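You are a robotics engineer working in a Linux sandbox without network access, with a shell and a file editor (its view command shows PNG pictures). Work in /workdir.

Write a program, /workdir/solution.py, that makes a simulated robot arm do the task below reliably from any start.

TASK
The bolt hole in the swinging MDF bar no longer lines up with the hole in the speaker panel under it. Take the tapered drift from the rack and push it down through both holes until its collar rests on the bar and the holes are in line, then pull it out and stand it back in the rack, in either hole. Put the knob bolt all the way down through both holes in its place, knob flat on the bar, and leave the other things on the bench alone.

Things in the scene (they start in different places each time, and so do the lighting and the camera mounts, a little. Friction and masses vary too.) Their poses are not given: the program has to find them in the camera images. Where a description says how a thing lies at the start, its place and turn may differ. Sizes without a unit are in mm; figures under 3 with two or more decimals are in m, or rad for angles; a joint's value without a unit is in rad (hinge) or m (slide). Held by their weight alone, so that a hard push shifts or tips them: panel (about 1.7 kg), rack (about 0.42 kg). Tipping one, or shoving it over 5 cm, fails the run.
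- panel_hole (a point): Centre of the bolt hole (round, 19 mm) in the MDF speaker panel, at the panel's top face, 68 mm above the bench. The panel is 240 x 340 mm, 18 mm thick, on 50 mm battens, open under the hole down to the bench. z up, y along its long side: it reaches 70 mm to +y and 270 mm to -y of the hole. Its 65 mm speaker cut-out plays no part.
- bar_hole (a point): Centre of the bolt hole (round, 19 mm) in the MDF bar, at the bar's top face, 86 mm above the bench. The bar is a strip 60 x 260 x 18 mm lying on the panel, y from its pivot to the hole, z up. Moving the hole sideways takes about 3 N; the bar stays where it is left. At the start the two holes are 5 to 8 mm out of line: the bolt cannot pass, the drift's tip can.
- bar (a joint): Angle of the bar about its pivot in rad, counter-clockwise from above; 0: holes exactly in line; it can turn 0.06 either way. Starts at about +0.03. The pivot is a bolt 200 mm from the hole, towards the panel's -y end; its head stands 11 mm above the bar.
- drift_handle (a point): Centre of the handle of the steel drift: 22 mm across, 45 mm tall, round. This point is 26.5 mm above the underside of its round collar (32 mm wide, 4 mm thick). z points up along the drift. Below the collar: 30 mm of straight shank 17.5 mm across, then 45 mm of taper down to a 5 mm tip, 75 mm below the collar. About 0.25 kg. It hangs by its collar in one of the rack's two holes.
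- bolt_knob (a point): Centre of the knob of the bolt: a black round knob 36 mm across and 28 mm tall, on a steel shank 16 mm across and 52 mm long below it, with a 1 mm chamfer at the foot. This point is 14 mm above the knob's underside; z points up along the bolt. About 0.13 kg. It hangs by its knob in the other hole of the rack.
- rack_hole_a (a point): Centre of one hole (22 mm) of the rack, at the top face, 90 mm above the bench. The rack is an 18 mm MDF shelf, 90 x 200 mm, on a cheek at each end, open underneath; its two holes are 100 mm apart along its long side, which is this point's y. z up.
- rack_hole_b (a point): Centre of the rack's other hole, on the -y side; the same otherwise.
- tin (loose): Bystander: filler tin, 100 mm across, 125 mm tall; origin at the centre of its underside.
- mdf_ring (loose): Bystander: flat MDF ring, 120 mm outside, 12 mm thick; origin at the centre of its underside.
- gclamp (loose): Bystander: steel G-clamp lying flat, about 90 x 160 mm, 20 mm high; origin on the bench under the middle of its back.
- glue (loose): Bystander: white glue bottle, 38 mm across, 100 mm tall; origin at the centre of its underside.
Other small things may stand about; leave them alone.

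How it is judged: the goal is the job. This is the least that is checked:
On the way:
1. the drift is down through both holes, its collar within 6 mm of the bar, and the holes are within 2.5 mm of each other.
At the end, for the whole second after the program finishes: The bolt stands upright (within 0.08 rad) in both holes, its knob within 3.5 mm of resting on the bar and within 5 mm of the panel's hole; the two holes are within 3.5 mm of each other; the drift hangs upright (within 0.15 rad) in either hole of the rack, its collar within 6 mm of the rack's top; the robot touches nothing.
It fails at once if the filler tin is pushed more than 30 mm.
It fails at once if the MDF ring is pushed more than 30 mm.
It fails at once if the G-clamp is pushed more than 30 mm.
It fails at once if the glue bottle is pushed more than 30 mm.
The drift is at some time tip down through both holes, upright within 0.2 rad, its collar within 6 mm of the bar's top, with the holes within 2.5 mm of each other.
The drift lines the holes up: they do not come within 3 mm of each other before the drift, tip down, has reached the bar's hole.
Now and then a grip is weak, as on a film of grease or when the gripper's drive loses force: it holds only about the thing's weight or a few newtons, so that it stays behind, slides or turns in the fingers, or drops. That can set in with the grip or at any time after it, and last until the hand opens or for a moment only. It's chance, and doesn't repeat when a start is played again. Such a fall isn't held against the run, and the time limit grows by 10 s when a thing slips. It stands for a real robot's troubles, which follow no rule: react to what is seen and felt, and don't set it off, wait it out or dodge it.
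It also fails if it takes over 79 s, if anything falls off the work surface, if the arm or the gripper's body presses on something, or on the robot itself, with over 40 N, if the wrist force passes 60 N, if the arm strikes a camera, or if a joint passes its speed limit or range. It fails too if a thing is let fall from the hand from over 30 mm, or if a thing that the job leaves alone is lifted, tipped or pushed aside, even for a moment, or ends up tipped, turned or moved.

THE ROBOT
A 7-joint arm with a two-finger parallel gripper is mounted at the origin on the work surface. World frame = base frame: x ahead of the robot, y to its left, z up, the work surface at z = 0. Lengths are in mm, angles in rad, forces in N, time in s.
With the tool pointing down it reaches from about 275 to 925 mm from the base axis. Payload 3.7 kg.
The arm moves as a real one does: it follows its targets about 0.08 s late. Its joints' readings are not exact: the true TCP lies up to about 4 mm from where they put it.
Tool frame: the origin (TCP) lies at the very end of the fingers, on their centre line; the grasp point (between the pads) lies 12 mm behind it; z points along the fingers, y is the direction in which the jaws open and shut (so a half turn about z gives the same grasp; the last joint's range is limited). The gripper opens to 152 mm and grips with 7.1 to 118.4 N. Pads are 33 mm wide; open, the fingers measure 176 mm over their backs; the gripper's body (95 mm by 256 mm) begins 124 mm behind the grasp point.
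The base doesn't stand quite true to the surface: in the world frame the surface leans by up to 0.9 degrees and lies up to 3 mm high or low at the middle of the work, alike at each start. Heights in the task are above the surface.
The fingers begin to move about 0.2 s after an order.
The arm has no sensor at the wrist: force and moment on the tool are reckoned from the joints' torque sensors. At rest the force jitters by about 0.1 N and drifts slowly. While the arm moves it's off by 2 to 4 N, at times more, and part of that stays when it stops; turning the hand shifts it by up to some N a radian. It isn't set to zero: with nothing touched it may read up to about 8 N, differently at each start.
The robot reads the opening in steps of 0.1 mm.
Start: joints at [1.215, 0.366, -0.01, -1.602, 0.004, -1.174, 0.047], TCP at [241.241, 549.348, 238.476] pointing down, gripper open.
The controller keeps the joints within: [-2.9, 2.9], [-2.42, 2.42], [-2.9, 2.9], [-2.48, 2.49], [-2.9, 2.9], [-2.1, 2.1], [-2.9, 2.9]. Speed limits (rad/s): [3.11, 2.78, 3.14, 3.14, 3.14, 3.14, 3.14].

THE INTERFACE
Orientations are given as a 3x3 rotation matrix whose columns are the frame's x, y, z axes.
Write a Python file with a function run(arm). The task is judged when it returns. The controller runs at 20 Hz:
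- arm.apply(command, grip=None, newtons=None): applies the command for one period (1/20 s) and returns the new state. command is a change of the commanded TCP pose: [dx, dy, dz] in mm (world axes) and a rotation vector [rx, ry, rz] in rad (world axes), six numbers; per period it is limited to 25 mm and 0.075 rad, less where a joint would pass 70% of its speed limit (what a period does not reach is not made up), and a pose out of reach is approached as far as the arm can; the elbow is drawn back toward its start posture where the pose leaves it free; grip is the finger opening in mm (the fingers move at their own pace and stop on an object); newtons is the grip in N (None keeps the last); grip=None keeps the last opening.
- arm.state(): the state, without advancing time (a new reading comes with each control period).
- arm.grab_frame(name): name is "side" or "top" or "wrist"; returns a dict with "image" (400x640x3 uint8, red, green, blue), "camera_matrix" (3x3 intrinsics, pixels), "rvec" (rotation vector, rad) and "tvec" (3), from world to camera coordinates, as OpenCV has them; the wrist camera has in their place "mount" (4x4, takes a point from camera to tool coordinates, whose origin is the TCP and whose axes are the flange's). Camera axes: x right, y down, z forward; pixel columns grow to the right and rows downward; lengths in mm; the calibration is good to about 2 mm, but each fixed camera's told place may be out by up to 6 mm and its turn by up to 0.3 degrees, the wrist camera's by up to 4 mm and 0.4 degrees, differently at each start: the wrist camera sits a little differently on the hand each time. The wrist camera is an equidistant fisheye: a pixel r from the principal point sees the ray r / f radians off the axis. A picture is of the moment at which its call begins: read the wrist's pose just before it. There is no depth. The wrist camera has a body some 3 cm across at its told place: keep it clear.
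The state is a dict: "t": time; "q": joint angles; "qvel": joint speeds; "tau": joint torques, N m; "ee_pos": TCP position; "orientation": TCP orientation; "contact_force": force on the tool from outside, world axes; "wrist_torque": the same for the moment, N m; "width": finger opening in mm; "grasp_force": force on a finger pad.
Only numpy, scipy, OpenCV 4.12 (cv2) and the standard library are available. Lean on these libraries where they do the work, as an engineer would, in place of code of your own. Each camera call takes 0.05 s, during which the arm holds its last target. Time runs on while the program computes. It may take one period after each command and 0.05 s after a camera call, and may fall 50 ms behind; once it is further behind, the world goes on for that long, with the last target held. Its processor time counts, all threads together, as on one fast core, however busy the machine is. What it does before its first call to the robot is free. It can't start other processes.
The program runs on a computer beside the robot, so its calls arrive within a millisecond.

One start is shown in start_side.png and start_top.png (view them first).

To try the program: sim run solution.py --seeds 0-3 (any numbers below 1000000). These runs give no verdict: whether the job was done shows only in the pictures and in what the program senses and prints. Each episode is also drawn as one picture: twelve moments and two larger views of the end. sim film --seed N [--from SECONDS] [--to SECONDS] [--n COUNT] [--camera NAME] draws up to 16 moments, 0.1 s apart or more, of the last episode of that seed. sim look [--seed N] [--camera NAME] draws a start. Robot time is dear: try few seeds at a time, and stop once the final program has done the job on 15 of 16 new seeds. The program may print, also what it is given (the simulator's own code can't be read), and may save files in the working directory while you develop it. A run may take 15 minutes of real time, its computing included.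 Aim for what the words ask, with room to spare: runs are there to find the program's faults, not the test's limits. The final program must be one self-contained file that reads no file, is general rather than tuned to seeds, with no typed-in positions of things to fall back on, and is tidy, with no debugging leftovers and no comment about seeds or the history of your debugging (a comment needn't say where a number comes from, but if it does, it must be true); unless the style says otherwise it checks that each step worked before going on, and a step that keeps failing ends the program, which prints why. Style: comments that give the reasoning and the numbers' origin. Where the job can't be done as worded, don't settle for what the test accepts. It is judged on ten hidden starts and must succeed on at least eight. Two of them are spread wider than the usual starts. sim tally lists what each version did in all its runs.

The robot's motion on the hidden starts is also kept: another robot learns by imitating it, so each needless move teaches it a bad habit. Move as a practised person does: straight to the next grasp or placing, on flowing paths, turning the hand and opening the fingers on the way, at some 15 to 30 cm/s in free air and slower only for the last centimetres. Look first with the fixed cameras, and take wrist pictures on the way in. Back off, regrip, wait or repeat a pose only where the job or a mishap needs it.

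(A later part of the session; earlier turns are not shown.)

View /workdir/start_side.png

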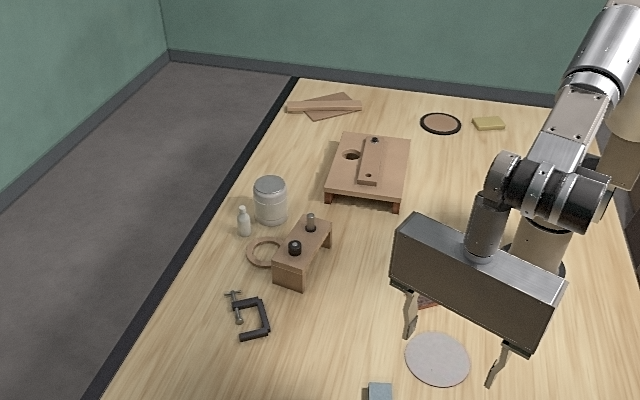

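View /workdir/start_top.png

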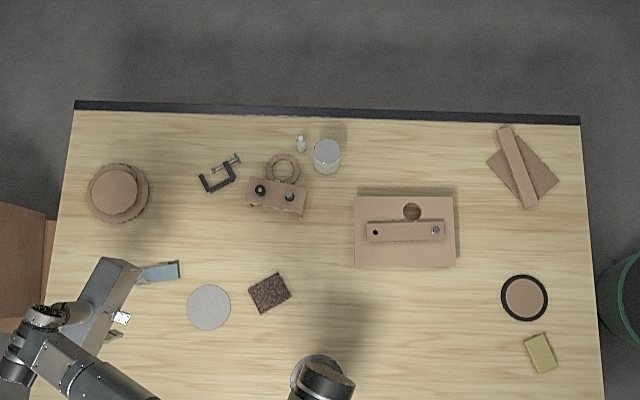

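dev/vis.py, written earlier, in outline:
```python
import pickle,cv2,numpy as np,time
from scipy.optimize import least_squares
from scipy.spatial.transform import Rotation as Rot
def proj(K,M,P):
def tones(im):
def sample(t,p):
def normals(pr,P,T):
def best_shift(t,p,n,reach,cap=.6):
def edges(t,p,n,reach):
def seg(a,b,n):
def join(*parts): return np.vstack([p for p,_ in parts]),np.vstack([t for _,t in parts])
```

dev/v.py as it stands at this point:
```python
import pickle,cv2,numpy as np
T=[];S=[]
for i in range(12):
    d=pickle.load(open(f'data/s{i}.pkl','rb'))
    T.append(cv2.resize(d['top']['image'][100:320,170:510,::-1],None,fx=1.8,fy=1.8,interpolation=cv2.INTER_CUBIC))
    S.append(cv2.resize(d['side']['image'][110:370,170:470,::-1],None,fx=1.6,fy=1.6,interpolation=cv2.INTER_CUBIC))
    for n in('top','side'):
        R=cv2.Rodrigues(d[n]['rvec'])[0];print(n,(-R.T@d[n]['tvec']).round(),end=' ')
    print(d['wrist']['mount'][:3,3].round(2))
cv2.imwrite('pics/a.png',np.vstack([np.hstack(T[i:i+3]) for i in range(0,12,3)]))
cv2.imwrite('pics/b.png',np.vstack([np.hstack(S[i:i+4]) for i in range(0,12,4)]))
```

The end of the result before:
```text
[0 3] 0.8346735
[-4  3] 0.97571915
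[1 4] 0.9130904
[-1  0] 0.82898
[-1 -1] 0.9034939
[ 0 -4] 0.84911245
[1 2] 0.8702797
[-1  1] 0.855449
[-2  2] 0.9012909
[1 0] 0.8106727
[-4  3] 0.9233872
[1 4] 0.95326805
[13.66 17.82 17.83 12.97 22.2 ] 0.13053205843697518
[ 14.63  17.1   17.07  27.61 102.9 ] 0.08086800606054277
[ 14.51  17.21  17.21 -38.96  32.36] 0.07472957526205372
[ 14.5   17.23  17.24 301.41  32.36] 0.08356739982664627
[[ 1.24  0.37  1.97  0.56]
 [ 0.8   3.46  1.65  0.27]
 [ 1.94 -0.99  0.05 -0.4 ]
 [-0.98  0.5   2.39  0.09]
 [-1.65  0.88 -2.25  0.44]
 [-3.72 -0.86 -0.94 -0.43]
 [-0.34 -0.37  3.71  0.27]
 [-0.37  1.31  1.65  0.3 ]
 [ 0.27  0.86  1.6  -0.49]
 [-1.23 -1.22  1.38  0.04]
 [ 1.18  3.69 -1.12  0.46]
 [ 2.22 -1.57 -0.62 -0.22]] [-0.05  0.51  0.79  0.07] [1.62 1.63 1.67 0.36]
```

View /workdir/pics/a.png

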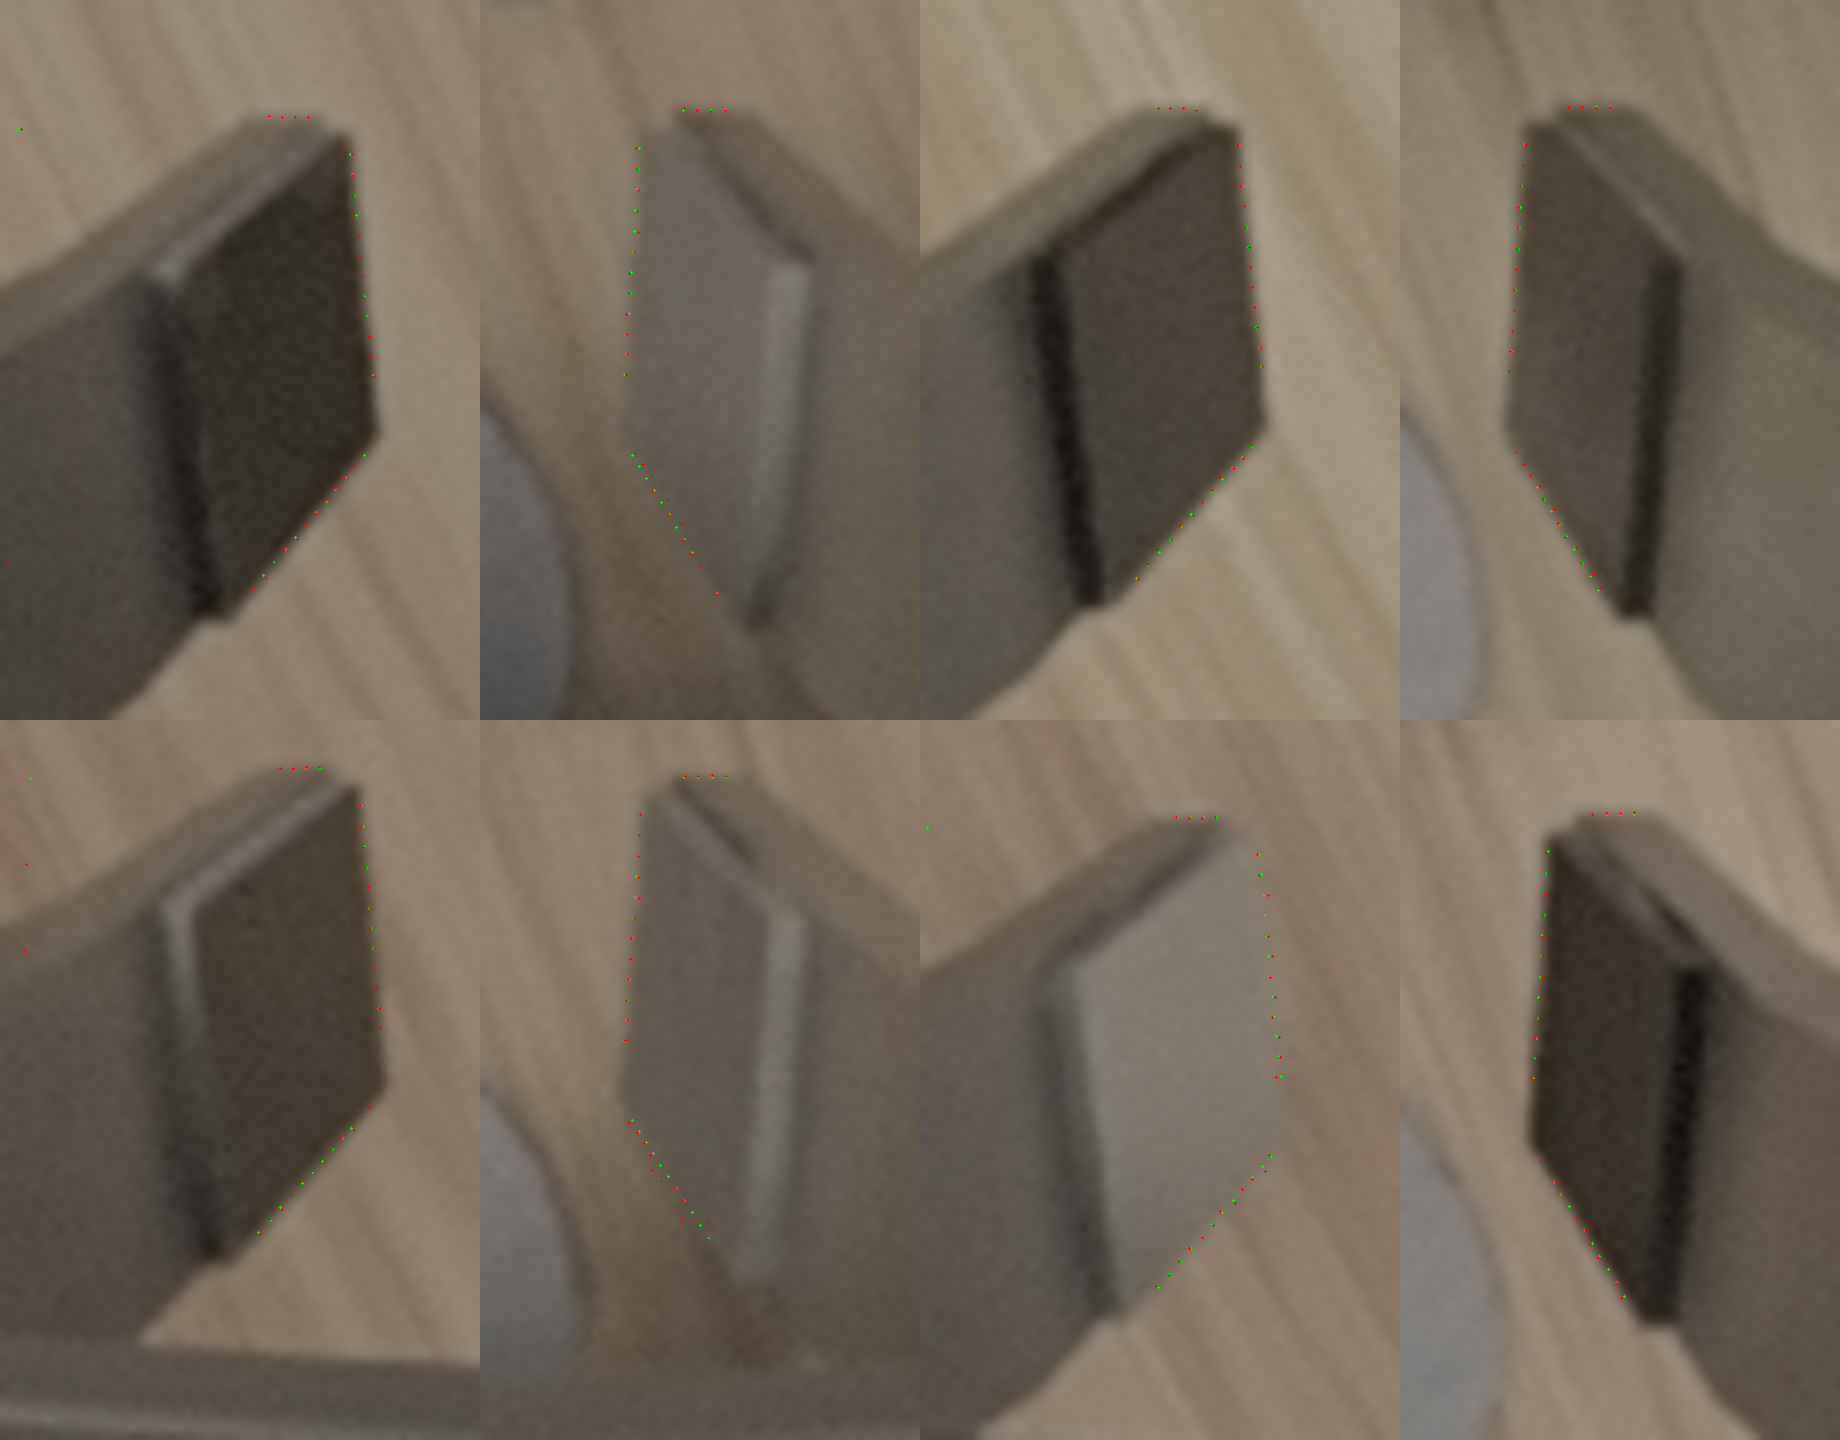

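```bash
cd /workdir; cat >> dev/vis.py <<'E'
def fingers(w):
    parts=[]
    for s in(-1,1):
        y=s*w/2
        parts+=[seg([12,y,0],[-11,y,0],12),seg([-15.5,y,-5],[-15.5,y,-36],12),seg([16.2,y+s*4,0],[16.2,y+s*8,0],4)]
    return join(*parts)
def mount(M,x):
    M=M.copy();M[:3,3]+=x[:3];M[:3,:3]=Rot.from_rotvec([0,0,x[3]/100]).as_matrix()@M[:3,:3];return M
def fit(t,pm,x,sig,reach):
    x0=x=np.array(x,float);q=0
    for it in range(3):
        p,n=pm(x,True)
        if it==0: sh,q=best_shift(t,p,n,reach);p=p+sh
        e,w=edges(t,p,n,2 if it==0 else 1.25)
        s=least_squares(lambda x:np.r_[w*((pm(x)-e)*n).sum(1)/.25,(x-x0)/sig],x,loss='soft_l1',ftol=1e-3);x=s.x
    return x,q,e[w>0],np.median(abs(s.fun))*.25
def arc(c,r,n,a0=0,half=np.pi):
    a=a0+half*(np.arange(n)*2+1-n)/n;u=np.c_[np.cos(a),np.sin(a),0*a]
    return c+r*u,np.c_[-u[:,1],u[:,0],0*a]
E
cat > dev/p3.py <<'E'
from vis import *
rows=[]
for nm,di in((547,1),(585,0),(537,1)):
    fr,log,hole,tl,a=pickle.load(open(f'data/e{nm}.pkl','rb'))
    s,f=fr[0];K=f['camera_matrix'];G=fingers(s['width'])
    def pm(x,n=False):
        pr=lambda P:proj(K,mount(f['mount'],x),P)
        return normals(pr,*G) if n else pr(G[0])
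    x,q,e,r=fit(tones(f['image']),pm,[0,0,0,0],[4,4,4,1],10);M=mount(f['mount'],x);print(nm,'mount',x,q,r)
    u=(np.array(a[1])-a[2]);u/=np.linalg.norm(u);side=np.array([u[1],-u[0],0])
    for what,ks in(('knob',(3,4,5,6,7,8,9)),('drift',(3,4,5,6,7,8,9)),('hole',(10,11,12,13,14,15,16))):
      row=[]
      for k in ks:
        s,f=fr[k];W=np.eye(4);W[:3,:3]=s['orientation'];W[:3,3]=s['ee_pos'];W=W@M;t=tones(f['image'])
        c0=np.r_[tl[di] if what=='drift' else tl[1-di] if what=='knob' else hole,86 if what=='hole' else 90]
        d=W[:3,3]-c0;a0=np.arctan2(d[1],d[0]);Z=np.array([0,0,1.])
        def model(x):
            c=c0+[x[0],x[1],0]
            if what=='knob':return join(arc(c+28*Z,x[2],16),arc(c+27*Z,x[3],24,a0+np.pi,2.))
            if what=='drift':return join(arc(c+49*Z,x[2],24),arc(c+2*Z,x[3],16,a0,1.9))
            return arc(c,x[2],32)
        def pm(x,n=False):
            pr=lambda P:proj(K,W,P)
            return normals(pr,*model(x)) if n else pr(model(x)[0])
        t0=time.process_time()
        x,q,e,r=fit(t,pm,[0,0,*{'knob':(7,17.5),'drift':(11,16),'hole':(9.5,0)}[what]],[10,10,1,1],12)
        print(what,k,(c0-s['ee_pos']).round(),x,round(q,2),round(r,2),round(time.process_time()-t0,3))
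        cx,cy=pm(x).mean(0).astype(int);cx=min(cx,605);row.append(draw(f['image'],[((0,255,0),pm(x)),((0,0,255),e)],(cx-33,cy-27,cx+33,cy+27),4))
      rows.append(np.hstack(row))
cv2.imwrite('pics/a.png',np.vstack(rows))
E
python3 dev/p3.py
```

View /workdir/pics/a.png

```text
547 mount [2.98 0.41 1.93 0.59] 0.70301956 0.10805193167128724
knob 3 [ 119. -101. -130.] [-3.7   4.99  7.09 17.38] 0.89 0.12 0.025
knob 4 [  44.  -34. -117.] [-2.49  5.37  7.18 17.02] 0.93 0.22 0.029
knob 5 [  -1.    1. -111.] [-2.16  5.93  7.17 17.18] 0.9 0.15 0.03
knob 6 [  -1.   -2. -109.] [-2.14  5.89  7.18 17.24] 0.91 0.14 0.027
knob 7 [ -0.  -0. -59.] [-2.33  5.5   7.16 17.13] 0.93 0.11 0.027
knob 8 [ -3. 100. -61.] [-1.37  5.68  7.02 17.44] 0.91 0.07 0.031
knob 9 [  -6.  111. -103.] [-1.02  5.96  7.02 17.64] 0.88 0.07 0.027
drift 3 [ 122. -198. -130.] [-5.34  3.99  9.62 15.68] 0.72 0.14 0.029
drift 4 [  47. -131. -117.] [-3.61  3.89  9.65 15.54] 0.77 0.19 0.03
drift 5 [   1.  -96. -111.] [-3.15  3.73 10.03 15.46] 0.79 0.21 0.028
drift 6 [   2. -100. -109.] [-3.03  3.76  9.89 15.53] 0.77 0.28 0.023
drift 7 [  2. -98. -59.] [-3.2   3.25 10.08 15.64] 0.79 0.3 0.026
drift 8 [ -1.   2. -61.] [-1.99  2.59 10.3  15.45] 0.75 0.26 0.027
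drift 9 [  -4.   13. -103.] [-1.44  2.96  9.68 15.35] 0.8 0.26 0.025
hole 10 [  10. -306. -106.] [-4.02  1.71  9.14  0.  ] 0.88 0.15 0.02
hole 11 [   6. -215. -106.] [-3.13 -0.33  9.28  0.  ] 0.9 0.13 0.017
hole 12 [   7. -121. -108.] [-2.35 -1.37  9.5   0.  ] 0.88 0.12 0.019
hole 13 [   3.  -42. -108.] [-1.94 -1.97  9.27  0.  ] 0.93 0.19 0.02
hole 14 [   1.    0. -106.] [-1.39 -1.99  9.4   0.  ] 0.95 0.16 0.015
hole 15 [  -1.   -2. -104.] [-1.52 -2.13  9.4   0.  ] 0.94 0.07 0.019
hole 16 [  -1.   -0. -105.] [-1.43 -2.04  9.33  0.  ] 0.95 0.14 0.017
585 mount [2.51 3.5  1.58 0.29] 0.93118 0.10665145073761337
knob 3 [ 149. -185. -125.] [ 5.66 -6.91  6.97 16.95] 0.82 0.13 0.03
knob 4 [  51. -130. -116.] [ 6.45 -6.85  7.01 16.88] 0.83 0.19 0.031
knob 5 [   0.  -99. -111.] [ 6.97 -6.58  7.08 16.8 ] 0.85 0.18 0.031
knob 6 [  -1. -102. -109.] [ 6.94 -6.46  7.06 16.88] 0.84 0.14 0.031
knob 7 [  -0. -100.  -59.] [ 6.82 -6.75  7.03 16.74] 0.86 0.19 0.029
knob 8 [ -1.   3. -61.] [ 7.81 -7.2   7.02 16.9 ] 0.9 0.18 0.032
knob 9 [  -2.   10. -103.] [ 8.03 -7.13  7.03 16.89] 0.92 0.18 0.032
drift 3 [ 149.  -85. -125.] [ 3.48 -7.79 10.37 16.03] 0.62 0.29 0.033
drift 4 [  51.  -30. -116.] [ 4.48 -6.77  9.54 15.59] 0.67 0.26 0.034
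drift 5 [   0.    1. -111.] [ 4.83 -6.78  9.48 15.79] 0.69 0.19 0.032
drift 6 [  -1.   -2. -109.] [ 4.76 -6.8   9.57 15.79] 0.69 0.24 0.033
drift 7 [ -0.  -0. -59.] [ 4.69 -6.78  9.55 16.03] 0.66 0.2 0.035
drift 8 [ -1. 103. -61.] [ 5.69 -7.69  9.54 15.95] 0.78 0.22 0.036
drift 9 [  -2.  110. -103.] [ 5.73 -7.63  9.52 15.83] 0.79 0.18 0.033
hole 10 [ -16. -232. -105.] [ 8.04 -8.38  9.26  0.  ] 0.89 0.12 0.021
hole 11 [ -12. -162. -105.] [ 8.43 -9.08  9.44  0.  ] 0.92 0.12 0.023
hole 12 [  -7.  -92. -105.] [ 9.02 -9.69  9.52  0.  ] 0.9 0.13 0.021
hole 13 [  -3.  -33. -105.] [  9.59 -10.3    9.57   0.  ] 0.94 0.18 0.019
hole 14 [  -0.   -1. -105.] [  9.77 -10.56   9.6    0.  ] 0.95 0.13 0.021
hole 15 [   0.   -1. -105.] [  9.63 -10.63   9.51   0.  ] 0.94 0.14 0.021
hole 16 [  -0.   -1. -105.] [  9.71 -10.59   9.49   0.  ] 0.95 0.15 0.021
537 mount [ 2.91  3.67 -1.17  0.45] 0.85908395 0.0905800461618417
knob 3 [ 137. -118. -129.] [ 0.73  4.17  7.14 16.75] 0.93 0.11 0.029
knob 4 [  48.  -41. -118.] [ 1.88  4.5   7.08 17.03] 0.88 0.12 0.023
knob 5 [  -0.    2. -111.] [ 2.33  4.75  7.03 17.01] 0.9 0.17 0.022
knob 6 [  -1.   -2. -109.] [ 2.39  4.76  7.08 17.07] 0.9 0.16 0.028
knob 7 [ -0.  -0. -59.] [ 2.02  4.65  7.07 16.86] 0.92 0.17 0.025
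knob 8 [  2. 100. -61.] [ 3.09  4.3   7.09 17.18] 0.91 0.21 0.023
knob 9 [   0.  109. -103.] [ 3.4   4.41  6.99 17.15] 0.9 0.13 0.023
drift 3 [ 134. -216. -129.] [-2.59  2.24 10.42 16.2 ] 0.8 0.23 0.026
drift 4 [  46. -139. -118.] [-0.9   2.99  9.31 15.65] 0.76 0.17 0.028
drift 5 [  -3.  -95. -111.] [-0.15  2.96  9.49 15.44] 0.77 0.19 0.027
drift 6 [  -3. -100. -109.] [-0.32  2.88  9.65 15.51] 0.77 0.24 0.029
drift 7 [ -3. -98. -59.] [-0.68  2.3  10.07 15.82] 0.79 0.2 0.027
drift 8 [ -1.   2. -61.] [ 0.57  1.85  9.42 15.61] 0.72 0.29 0.028
drift 9 [  -2.   11. -103.] [ 0.7   2.11  9.47 15.62] 0.78 0.23 0.028
hole 10 [ -24. -257. -105.] [2.98 1.45 9.08 0.  ] 0.9 0.14 0.018
hole 11 [ -18. -180. -105.] [3.52 0.19 9.18 0.  ] 0.92 0.1 0.016
hole 12 [ -10. -101. -106.] [ 4.28 -0.53  9.37  0.  ] 0.93 0.12 0.019
hole 13 [  -0.  -37. -107.] [ 4.54 -1.16  9.34  0.  ] 0.97 0.12 0.019
hole 14 [   1.    0. -105.] [ 4.78 -1.35  9.34  0.  ] 0.97 0.14 0.022
hole 15 [  -1.   -2. -104.] [ 4.8  -1.39  9.33  0.  ] 0.97 0.15 0.022
hole 16 [  -3.    0. -105.] [ 4.84 -1.24  9.36  0.  ] 0.97 0.11 0.022
```

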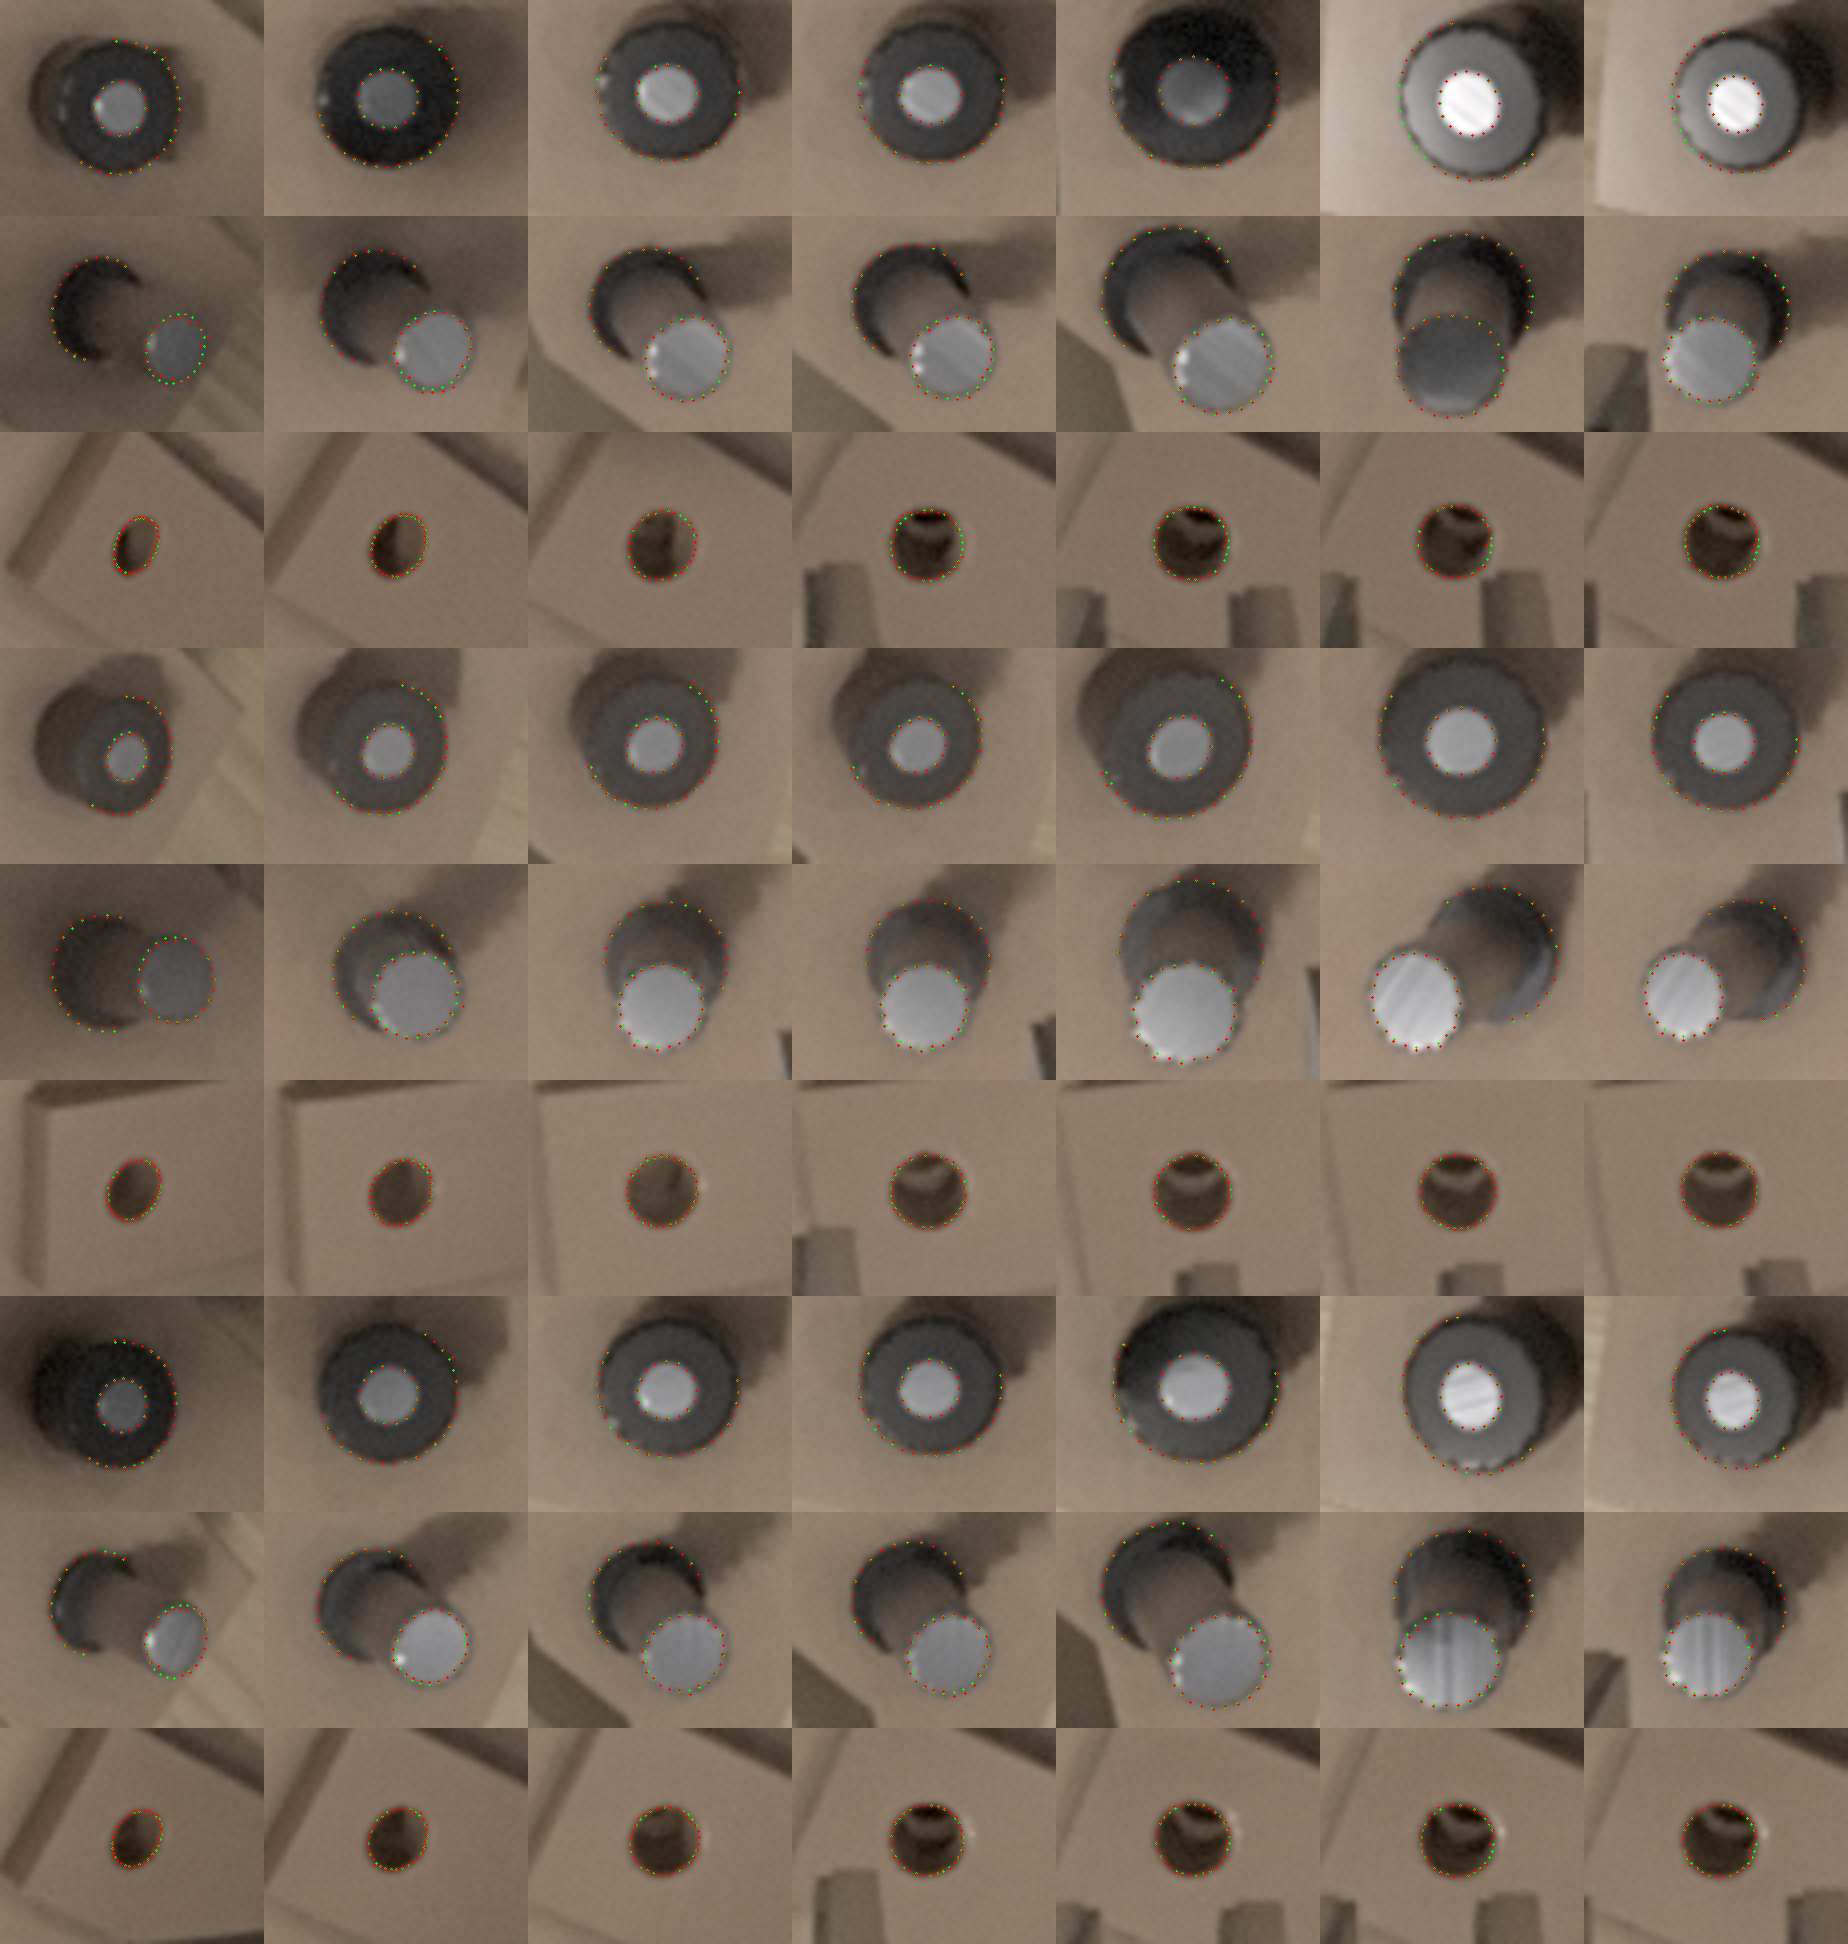

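```bash
cd /workdir; cat > solution.py <<'E'
"""Line up the bar with the drift, rack the drift, and put the knob bolt in."""
from collections import deque
from dataclasses import dataclass

import cv2
import numpy as np
from scipy.optimize import least_squares
from scipy.spatial.transform import Rotation

cv2.setNumThreads(1)

UP = np.array([0.0, 0.0, 1.0])
DT = 0.05
RACK_TOP, BAR_TOP, BOARD = 90.0, 86.0, 18.0
HOLE_RADIUS = 9.5


@dataclass(frozen=True)
class Tool:
    name: str
    width: float
    height: float
    shank: float
    grip_at: float
    rims: tuple


DRIFT = Tool("drift", 22.0, 49.0, 75.0, 11.0, ((49.0, 9.7, 0.0, np.pi, 20), (2.0, 15.7, 0.0, 1.5, 20)))
BOLT = Tool("bolt", 36.0, 28.0, 52.0, 6.0, ((28.0, 7.05, 0.0, np.pi, 20), (27.0, 17.1, np.pi, 1.9, 20)))


class Failure(Exception):
    pass


def unit(v):
    return v / np.linalg.norm(v)


def apply_pose(pose, points):
    return points @ pose[:3, :3].T + pose[:3, 3]


def tool_pose(state):
    pose = np.eye(4)
    pose[:3, :3], pose[:3, 3] = state["orientation"], state["ee_pos"]
    return pose


def segment(a, b, count):
    a, b = np.array(a, float), np.array(b, float)
    return np.hstack([np.linspace(a, b, count), np.tile(unit(b - a), (count, 1))])


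def arc(centre, radius, count, middle=0.0, half=np.pi):
    angle = middle + half * (2 * np.arange(count) + 1 - count) / count
    c, s, zero = np.cos(angle), np.sin(angle), np.zeros(count)
    return np.column_stack([centre + radius * np.column_stack([c, s, zero]), -s, c, zero])


class Picture:
    ROOT = np.sqrt(np.arange(256, dtype=np.float32) + 8)
    MIX = np.float32([[1 / 3, 1 / 3, 1 / 3], [1.5, 0, -1.5]])

    def __init__(self, frame, hand=None, mount=None):
        self.image, self.matrix, self.hand = frame["image"], frame["camera_matrix"], hand
        if hand is None:
            to_camera = np.eye(4)
            to_camera[:3, :3] = cv2.Rodrigues(np.asarray(frame["rvec"], float))[0]
            to_camera[:3, 3] = frame["tvec"]
            self.pose = np.linalg.inv(to_camera)
        else:
            self.pose = hand @ (frame["mount"] if mount is None else mount)
        self.eye = self.pose[:3, 3]
        self.tones = cv2.GaussianBlur(cv2.transform(cv2.LUT(self.image, self.ROOT), self.MIX), (5, 5), 0.7)

    def project(self, points):
        c = (points - self.eye) @ self.pose[:3, :3]
        if self.hand is None:
            scale = 1 / c[..., 2]
        else:
            r = np.hypot(c[..., 0], c[..., 1]) + 1e-9
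            scale = np.arctan2(r, c[..., 2]) / r
        return self.matrix[:2, 2] + self.matrix[0, 0] * c[..., :2] * scale[..., None]

    def trace(self, outline):
        pixels = self.project(outline[:, :3])
        along = self.project(outline[:, :3] + 0.1 * outline[:, 3:]) - pixels
        along /= np.linalg.norm(along, axis=1, keepdims=True)
        return pixels, along[:, ::-1] * [1, -1]

    def best_shift(self, pixels, normals, reach):
        low = np.floor(pixels.min(0)).astype(int) - reach - 1
        size = np.ceil(pixels.max(0)).astype(int) + reach + 2 - low
        crop = cv2.warpAffine(self.tones, np.float32([[1, 0, -low[0]], [0, 1, -low[1]]]), tuple(size),
                              flags=cv2.INTER_NEAREST, borderMode=cv2.BORDER_REPLICATE)
        gx, gy = cv2.Sobel(crop, -1, 1, 0, scale=1 / 8), cv2.Sobel(crop, -1, 0, 1, scale=1 / 8)
        score = 0
        for (u, v), (nx, ny) in zip(np.rint(pixels).astype(int) - low, normals.astype(np.float32)):
            window = np.s_[v - reach:v + reach + 1, u - reach:u + reach + 1]
            g = gx[window] * nx + gy[window] * ny
            score = score + np.tanh(np.hypot(g[..., 0], g[..., 1]) / 0.5)
        v, u = np.unravel_index(score.argmax(), score.shape)
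        return np.array([u - reach, v - reach])

    def edges(self, pixels, normals, reach):
        steps = np.arange(-reach - 0.75, reach + 0.76, 0.25)
        at = (pixels[:, None] + steps[:, None] * normals[:, None]).astype(np.float32)
        profile = cv2.remap(self.tones, at, None, cv2.INTER_CUBIC)
        slope = np.linalg.norm(profile[:, 4:] - profile[:, :-4], axis=2)
        peak = slope.argmax(1)
        k, rows = peak.clip(1, slope.shape[1] - 2), np.arange(len(pixels))
        a, b, c = slope[rows, k - 1], slope[rows, k], slope[rows, k + 1]
        offset = steps[k + 2] + 0.125 * ((a - c) / np.minimum(a - 2 * b + c, -1e-6)).clip(-1, 1)
        return pixels + offset[:, None] * normals, (peak == k) * np.clip((b - 0.1) / 0.4, 0, 1)

    def fit(self, model, spread, reach):
        x = np.zeros(len(spread))
        pixels, normals = self.trace(model(x))
        pixels = pixels + self.best_shift(pixels, normals, reach)
        for window, tolerance in ((2.0, 1.5), (1.5, 0.6), (1.25, 0.4)):
            found, weight = self.edges(pixels, normals, window)
            weight = weight / np.hypot(1, np.linalg.norm(found - pixels, axis=1) / tolerance) ** 2

            def misfit(x):
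                gap = ((self.project(model(x)[:, :3]) - found) * normals).sum(1)
                return np.concatenate([weight * gap / 0.25, x / spread])

            x = least_squares(misfit, x, method="lm", ftol=1e-2, xtol=1e-3).x
            pixels, normals = self.trace(model(x))
        return x, weight.mean()

    def locate(self, outline, reach):
        shift, quality = self.fit(lambda x: outline + [x[0], x[1], 0, 0, 0, 0], [30, 30], reach)
        return np.append(shift, 0), quality


def tool_outline(tool, seat, eye):
    facing = np.arctan2(eye[1] - seat[1], eye[0] - seat[0])
    return np.vstack([arc(seat + height * UP, radius, count, facing + middle, half)
                      for height, radius, middle, half, count in tool.rims])


def calibrate_mount(frame, width):
    outline = np.vstack([part for side in (-1, 1) for y in [side * width / 2] for part in (
        segment([12, y, 0], [-11, y, 0], 12),
        segment([-15.5, y, -5], [-15.5, y, -36], 12),
        segment([16.2, y + 4 * side, 0], [16.2, y + 8 * side, 0], 4))])

    def error(x):
        pose = np.eye(4)
        pose[:3, :3], pose[:3, 3] = cv2.Rodrigues(x[3] * UP)[0], x[:3]
        return pose

    def model(x):
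        return np.hstack([apply_pose(error(x), outline[:, :3]), outline[:, 3:]])

    x, quality = Picture(frame, np.eye(4)).fit(model, [4, 4, 4, 0.01], 10)
    print("mount", x, quality)
    return np.linalg.inv(error(x)) @ frame["mount"]


class Spot:
    def __init__(self, position):
        self.position = np.array(position, float)
        self.prior, self.rays = self.position[2], []

    def sighted(self, point, picture, lift=0.0):
        slope = (picture.eye - point)[:2] / (picture.eye[2] - point[2] - lift)
        noise = 0.3 + 0.005 * np.linalg.norm(point[:2] - picture.hand[:2, 3])
        self.rays.append((point, slope, noise))
        rows = [np.array([[0, 0, 1, self.prior]]) / 4.0]
        rows += [np.column_stack([np.eye(2), -s, p[:2] - s * p[2]]) / n for p, s, n in self.rays]
        rows = np.vstack(rows)
        z = np.linalg.lstsq(rows[:, :3], rows[:, 3], rcond=None)[0][2]
        self.position = np.append(point[:2] + slope * (z - point[2]), z)


CELL, CORNER, CELLS = 2.5, np.array([200.0, -650.0]), (300, 520)


def plan_view(picture, height):
    to_camera = np.linalg.inv(picture.pose)
    warp = picture.matrix @ np.column_stack(
        [to_camera[:3, 1] * CELL, to_camera[:3, 0] * CELL, apply_pose(to_camera, np.append(CORNER, height))])
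    return cv2.warpPerspective(picture.image, warp, CELLS[::-1],
                               flags=cv2.INTER_LINEAR | cv2.WARP_INVERSE_MAP).astype(np.float32)


def low_spots(plane, radius, surround):
    inner = cv2.GaussianBlur(plane, (0, 0), radius / 2 / CELL)
    ring = np.zeros((2 * round(surround / CELL) + 1,) * 2, np.uint8)
    for angle in np.arange(8) * np.pi / 4:
        ring[tuple(len(ring) // 2 + np.rint(surround / CELL * np.array([np.cos(angle), np.sin(angle)])).astype(int))] = 1
    smooth = cv2.GaussianBlur(plane, (0, 0), 1.2)
    score = (cv2.erode(smooth, ring) - inner) / (np.maximum(cv2.dilate(smooth, ring), 0) + 10)
    cells = np.argwhere((score == cv2.dilate(score, np.ones((9, 9), np.uint8))) & (score > 0.1))
    return sorted(((score[tuple(c)], CORNER + CELL * c) for c in cells), key=lambda s: -s[0])[:12]


def best_pair(firsts, seconds, distance, what):
    pairs = [(min(p, q) + 0.3 * (p + q) - abs(np.linalg.norm(a - b) - distance) / 40, a, b)
             for p, a in firsts for q, b in seconds]
    score, a, b = max(pairs, key=lambda pair: pair[0], default=(0, None, None))
    if score < 0.25:
        raise Failure(f"the {what} was not found in the top camera's picture")
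    return a, b


def survey(top, side):
    warmth = np.float32([1, 0, -1])
    hole, pivot = best_pair(low_spots(plan_view(top, BAR_TOP) @ np.float32([1 / 3] * 3), 8, 18),
                            low_spots(plan_view(top, BAR_TOP + 11) @ warmth, 10, 24), 200, "bar")
    plane = plan_view(top, RACK_TOP + 28)
    greys = low_spots(plane @ warmth, 14, 32)
    pair = best_pair(greys, greys, 100, "rack")

    def darkness(xy):
        ring = arc(np.append(xy, 0), 12.0, 16)[:, :2]
        return np.sort(plane[tuple(np.rint((ring - CORNER) / CELL).astype(int).T)].sum(1))[12]

    print("dark", [darkness(p) for p in pair])
    bolt, drift = sorted(pair, key=darkness)
    drift = drift + (top.eye[:2] - drift) * 12 / (top.eye[2] - RACK_TOP - 28)
    return np.append(drift, RACK_TOP), np.append(bolt, RACK_TOP), np.append(hole, BAR_TOP), unit(hole - pivot)


def attitude(yaw, pitch=0.0):
    return Rotation.from_euler("ZYX", [yaw, pitch, np.pi]).as_matrix()


class Hand:
    BLEND = np.hanning(10)[1:-1] / np.hanning(10).sum()

    def __init__(self, arm):
        self.arm, self.state = arm, arm.state()
        x_axis = self.state["orientation"][:, 0]
        self.lead = np.array([*self.state["ee_pos"], np.arctan2(x_axis[1], x_axis[0]), 0.0])
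        self.trail = deque([self.lead] * len(self.BLEND), len(self.BLEND))
        self.sent = deque([self.lead] * 3, 3)
        self.commanded = self.lead[:3].copy(), attitude(*self.lead[3:])
        self.trim = np.zeros(3)
        self.error = np.zeros(3)
        self.opening = None
        self.reach = 0.0
        self.mount = None

    @property
    def position(self):
        return self.state["ee_pos"]

    def reference(self):
        return self.BLEND @ np.array(self.trail)

    def send(self, target):
        lagged = 0.42 * self.sent[-2] + 0.58 * self.sent[-3]
        self.error = (lagged[:3] + self.reach * attitude(*lagged[3:])[:, 2]
                      - self.position - self.reach * self.state["orientation"][:, 2])
        speed = np.abs(self.sent[-1] - self.sent[-3])[:3] / (2 * DT)
        lateral = 1 / (1 + (np.hypot(*speed[:2]) / 40) ** 2)
        gain = np.array([lateral, lateral, 0.0])
        self.trim = np.clip(self.trim * (0.9 + 0.1 * gain) + 0.25 * gain * self.error, -4, 4)
        position, rotation = target[:3] + self.trim + 0.4 * gain * self.error, attitude(*target[3:])
        step = position - self.commanded[0]
        step *= min(1, 24.5 / (np.linalg.norm(step) + 1e-9))
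        turn = Rotation.from_matrix(rotation @ self.commanded[1].T).as_rotvec()
        turn *= min(1, 0.074 / (np.linalg.norm(turn) + 1e-9))
        self.commanded = self.commanded[0] + step, Rotation.from_rotvec(turn).as_matrix() @ self.commanded[1]
        self.state = self.arm.apply(np.concatenate([step, turn]), grip=self.opening, newtons=80.0)
        self.sent.append(target)

    def advance(self, goal, speed):
        gap = goal - self.lead
        periods = max(np.linalg.norm(gap[:3]) / speed, np.linalg.norm(gap[3:]) / 1.0) / DT
        self.lead = goal if periods <= 1 else self.lead + gap / periods
        self.trail.append(self.lead)
        return periods <= 1

    def step(self, goal, speed):
        arrived = self.advance(goal, speed)
        self.send(self.reference())
        return arrived

    def step_and_look(self, goal, speed):
        self.advance(goal, speed)
        first = self.reference()
        arrived = self.advance(goal, speed)
        self.send((first + self.reference()) / 2)
        return arrived, self.look()

    def look(self):
        pose = tool_pose(self.arm.state())
        frame = self.arm.grab_frame("wrist")
        self.sent.append(self.sent[-1])
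        self.state = self.arm.state()
        return Picture(frame, pose, self.mount)

    def move(self, goal, speed, until=None, on_picture=None, every=5):
        count = 0
        while True:
            target = np.array(goal() if callable(goal) else goal, float)
            count += 1
            if on_picture and count % every == 0:
                arrived, picture = self.step_and_look(target, speed)
                on_picture(picture)
            else:
                arrived = self.step(target, speed)
            if until and until():
                return True
            if arrived:
                return False

    def settle(self, periods=len(BLEND), until=None):
        for _ in range(periods):
            self.step(self.lead, 1.0)
            if until and until():
                return True
        return False

    def halt(self, back=0.0):
        self.lead = self.sent[-1].copy()
        self.lead[2] = self.position[2] + back
        self.trail.extend([self.lead] * len(self.trail))


class Job:
    def __init__(self, arm):
        self.hand = hand = Hand(arm)
        top = Picture(arm.grab_frame("top"))
        drift, bolt, hole, self.along = survey(top, None)
        hand.mount = calibrate_mount(arm.grab_frame("wrist"), hand.state["width"])
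        self.home = {DRIFT: Spot(drift), BOLT: Spot(bolt)}
        self.hole = Spot(hole)
        self.across = np.array([self.along[1], -self.along[0], 0.0])
        self.yaw = np.arctan2(self.across[1], self.across[0])
        self.held = np.zeros(3)
        self.offset = 6.5

    def log(self, *a):
        print(f"{self.hand.state['t']:.2f}", *a)

    def over(self, seat, height):
        return np.array([*(seat + height * UP - attitude(self.yaw) @ self.held), self.yaw, 0.0])

    def see_tool(self, tool, spot, picture):
        if np.linalg.norm(spot.position[:2] - picture.hand[:2, 3]) > 170:
            return
        shift, quality = picture.locate(tool_outline(tool, spot.position, picture.eye), 6 if spot.rays else 16)
        if quality > 0.4:
            spot.sighted(spot.position + shift, picture, tool.height / 2)
        self.log(tool.name, shift, round(quality, 2), spot.position, spot.position - picture.hand[:3, 3])

    def see_hole(self, picture):
        spot = self.hole
        if np.linalg.norm(spot.position[:2] - picture.hand[:2, 3]) > 200:
            return
        shift, quality = picture.locate(arc(spot.position, HOLE_RADIUS - 0.1, 32), 5 if spot.rays else 16)
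        if quality > 0.4:
            spot.sighted(spot.position + shift, picture)
        self.log("hole", shift, round(quality, 2), spot.position, spot.position - picture.hand[:3, 3])

    def see_held(self, tool, picture):
        seat = apply_pose(picture.hand, self.held)
        shift, quality = picture.locate(tool_outline(tool, seat, picture.eye), 6)
        self.log("held", picture.hand[:3, :3].T @ shift, round(quality, 2), self.hand.state["width"], self.hand.state["grasp_force"])
        return picture.hand[:3, :3].T @ shift

    def pick(self, tool):
        hand, spot = self.hand, self.home[tool]
        self.held, hand.reach = np.array([0, 0, tool.grip_at]), 0.0
        hand.opening = tool.width + 26
        see = lambda picture: self.see_tool(tool, spot, picture)
        hand.move(lambda: self.over(spot.position, 75), 260, on_picture=see, every=4)
        hand.move(lambda: self.over(spot.position, 15), 130, on_picture=see, every=4)
        hand.move(lambda: self.over(spot.position, 0), 60)
        hand.settle(4)
        hand.opening = 0.0
        hand.settle(20, until=lambda: hand.state["grasp_force"] > 50)
        self.log("gripped", hand.state["width"], hand.state["grasp_force"], hand.position - spot.position)
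        picture = hand.look()
        self.held = apply_pose(np.linalg.inv(picture.hand), spot.position)
        self.held = self.held + self.see_held(tool, picture)
        hand.reach = 30.0
        self.log("held", self.held)

    def press(self, goal, speed, limit):
        hand = self.hand
        base = hand.state["contact_force"][2]
        touched = lambda: hand.state["contact_force"][2] - base > limit
        hit = hand.move(goal, speed, until=touched) or hand.settle(until=touched)
        hand.halt()
        self.log("press", hit, apply_pose(tool_pose(hand.state), self.held), hand.state["contact_force"])

    def run(self):
        hand = self.hand
        self.pick(DRIFT)
        rack = self.home[DRIFT].position

        def watch(tool):
            def see(picture):
                self.see_held(tool, picture)
                self.see_hole(picture)
            return see
        hand.move(self.over(rack, 40), 100)
        hand.move(self.over(rack, 125), 220, on_picture=watch(DRIFT))
        aim = lambda share: self.hole.position + share * self.offset * self.across
        hand.move(lambda: self.over(aim(0.5), 120), 260, on_picture=watch(DRIFT))
        hand.move(lambda: self.over(aim(0.5), 83), 90, on_picture=watch(DRIFT), every=3)
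        hand.move(lambda: self.over(aim(0.5), 60), 70)
        hand.move(lambda: self.over(aim(1), 30), 70)
        hand.move(lambda: self.over(aim(1), 8), 60)
        self.press(lambda: self.over(aim(1), -8), 20, 9)
        hand.settle(2)
        self.see_held(DRIFT, hand.look())
        self.hole.position = aim(1)
        self.hole.rays = self.hole.rays[:0]
        hand.move(self.over(self.hole.position, 40), 60)
        hand.move(self.over(self.hole.position, 125), 220, on_picture=watch(DRIFT))
        hand.move(self.over(rack, 120), 260, on_picture=watch(DRIFT))
        hand.move(self.over(rack, 8), 120)
        self.press(self.over(rack, -5), 25, 6)
        hand.opening = 48
        hand.settle(6)
        hand.move(self.over(rack, 65), 200)
        self.pick(BOLT)
        rack = self.home[BOLT].position
        hand.move(self.over(rack, 40), 100)
        hand.move(self.over(rack, 118), 220, on_picture=watch(BOLT))
        hand.move(lambda: self.over(self.hole.position, 110), 260, on_picture=watch(BOLT))
        hand.move(lambda: self.over(self.hole.position, 60), 100, on_picture=watch(BOLT), every=3)
        self.press(lambda: self.over(self.hole.position, -8), 30, 9)
        hand.opening = 60
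        hand.settle(6)
        hand.move(self.over(self.hole.position, 70), 200)
        hand.settle()
        hand.look()


def run(arm):
    try:
        Job(arm).run()
    except Failure as failure:
        print("Stopped:", failure)
E
cat > dev/wrap.py <<'E'

# ---- development harness ----
import pickle as _pk, os as _os
np.set_printoptions(precision=2, suppress=True, linewidth=200)
class _Rec:
    def __init__(s, arm): s.a=arm; s.log=[]; s.frames=[]
    def state(s): return s.a.state()
    def apply(s, c, grip=None, newtons=None):
        if '_fault' in globals(): grip,newtons=_fault(s,grip,newtons)
        st=s.a.apply(c, grip=grip, newtons=newtons); s.log.append((st,np.array(c),grip)); return st
    def grab_frame(s, n):
        st=s.a.state(); f=s.a.grab_frame(n); s.frames.append((n,st,f)); return f
_run=run
def run(arm):
    r=_Rec(arm)
    try: _run(r)
    finally:
        k=[f for n,_,f in r.frames if n=='top'][0]['tvec']
        name='/workdir/data/r_%d_%d.pkl'%(abs(k[0]*10),k[1]*10)
        _pk.dump((r.log,r.frames),open(name,'wb')); print(name)
E
cat > dev/go.sh <<'E'
cd /workdir; cat solution.py $2 dev/wrap.py > dev/trial.py; sim run dev/trial.py --seeds $1
E
cat > dev/t_survey.py <<'E'
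import sys,pickle,time;sys.path.insert(0,'/workdir')
from solution import *
np.set_printoptions(precision=2, suppress=True, linewidth=200)
for i in range(12):
    d=pickle.load(open(f'data/s{i}.pkl','rb'));t=time.process_time()
    r=survey(Picture(d['top']),None);t1=time.process_time();calibrate_mount(d['wrist'],152.4);print(i,r,t1-t,time.process_time()-t1)
E
python3 dev/t_survey.py
```

```text
dark [np.float32(287.0), np.float32(465.0)]
mount [-3.06  0.05 -1.94 -0.01] 0.6730940887391289
0 (array([530.56, 198.24,  90.  ]), array([532.5, 297.5,  90. ]), array([ 547.5, -182.5,   86. ]), array([0.3 , 0.95])) 0.09633453400000014 0.023704414000000007
dark [np.float32(158.0), np.float32(364.0)]
mount [-2.57 -3.27 -1.58 -0.  ] 0.8997363513625852
1 (array([602.33, 332.22,  90.  ]), array([605., 235.,  90.]), array([587.5, -55. ,  86. ]), array([-0.32,  0.95])) 0.031003399999999903 0.021393498000000122
dark [np.float32(286.0), np.float32(382.0)]
mount [-3.63  0.65 -0.02  0.  ] 0.8975816267298943
2 (array([639.62, 171.23,  90.  ]), array([652.5, 270. ,  90. ]), array([495., -95.,  86.]), array([0.25, 0.97])) 0.029461733000000212 0.017291495999999906
dark [np.float32(291.0), np.float32(503.0)]
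mount [-0.71 -0.45 -2.39 -0.  ] 0.6382249296127842
3 (array([605.03, 198.36,  90.  ]), array([592.5, 302.5,  90. ]), array([ 552.5, -172.5,   86. ]), array([-0.06,  1.  ])) 0.03364230499999987 0.019782338000000177
dark [np.float32(186.0), np.float32(335.0)]
mount [-0.09 -0.56  2.16 -0.  ] 0.8486955891203526
4 (array([436.25, 344.51,  90.  ]), array([460. , 247.5,  90. ]), array([ 467.5, -127.5,   86. ]), array([0.27, 0.96])) 0.029252149999999588 0.020882362000000043
dark [np.float32(214.0), np.float32(402.0)]
mount [2.11 0.55 0.88 0.  ] 0.7555141146165113
5 (array([575.13, 245.54,  90.  ]), array([555., 150.,  90.]), array([ 472.5, -122.5,   86. ]), array([0.12, 0.99])) 0.03373992200000009 0.021871983999999678
dark [np.float32(199.0), np.float32(379.0)]
mount [-1.39  0.55 -3.67 -0.  ] 0.7411664498491619
6 (array([486.12, 376.71,  90.  ]), array([497.5, 277.5,  90. ]), array([597.5, -62.5,  86. ]), array([0.05, 1.  ])) 0.028094348999999852 0.01840395699999986
dark [np.float32(206.0), np.float32(443.0)]
mount [-1.34 -1.11 -1.77 -0.  ] 0.6771323207342063
7 (array([490.73, 317.23,  90.  ]), array([507.5, 220. ,  90. ]), array([605., -40.,  86.]), array([0.18, 0.98])) 0.03148593100000019 0.020507744999999744
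dark [np.float32(176.0), np.float32(423.0)]
mount [-1.9  -1.28 -1.59  0.  ] 0.8091109461852098
8 (array([587.72, 379.38,  90.  ]), array([567.5, 285. ,  90. ]), array([462.5, -65. ,  86. ]), array([-0.24,  0.97])) 0.04187223299999987 0.01914260400000023
dark [np.float32(294.0), np.float32(505.0)]
mount [-0.41  1.26 -1.43 -0.  ] 0.7063257220766851
9 (array([523.1 , 233.06,  90.  ]), array([555., 330.,  90.]), array([447.5, -40. ,  86. ]), array([-0.21,  0.98])) 0.03300418599999988 0.021844055000000306
dark [np.float32(183.0), np.float32(316.0)]
mount [-2.96 -3.32  1.11 -0.  ] 0.8744771845407072
10 (array([562.99, 148.7 ,  90.  ]), array([570., 250.,  90.]), array([ 537.5, -167.5,   86. ]), array([0.23, 0.97])) 0.028607619999999834 0.018830273000000286
dark [np.float32(196.0), np.float32(437.0)]
mount [-3.9   1.39  0.59  0.  ] 0.8647542921854127
11 (array([456.14,  66.9 ,  90.  ]), array([435. , 162.5,  90. ]), array([ 430. , -232.5,   86. ]), array([0.29, 0.96])) 0.0347467560000001 0.019673850999999853
```

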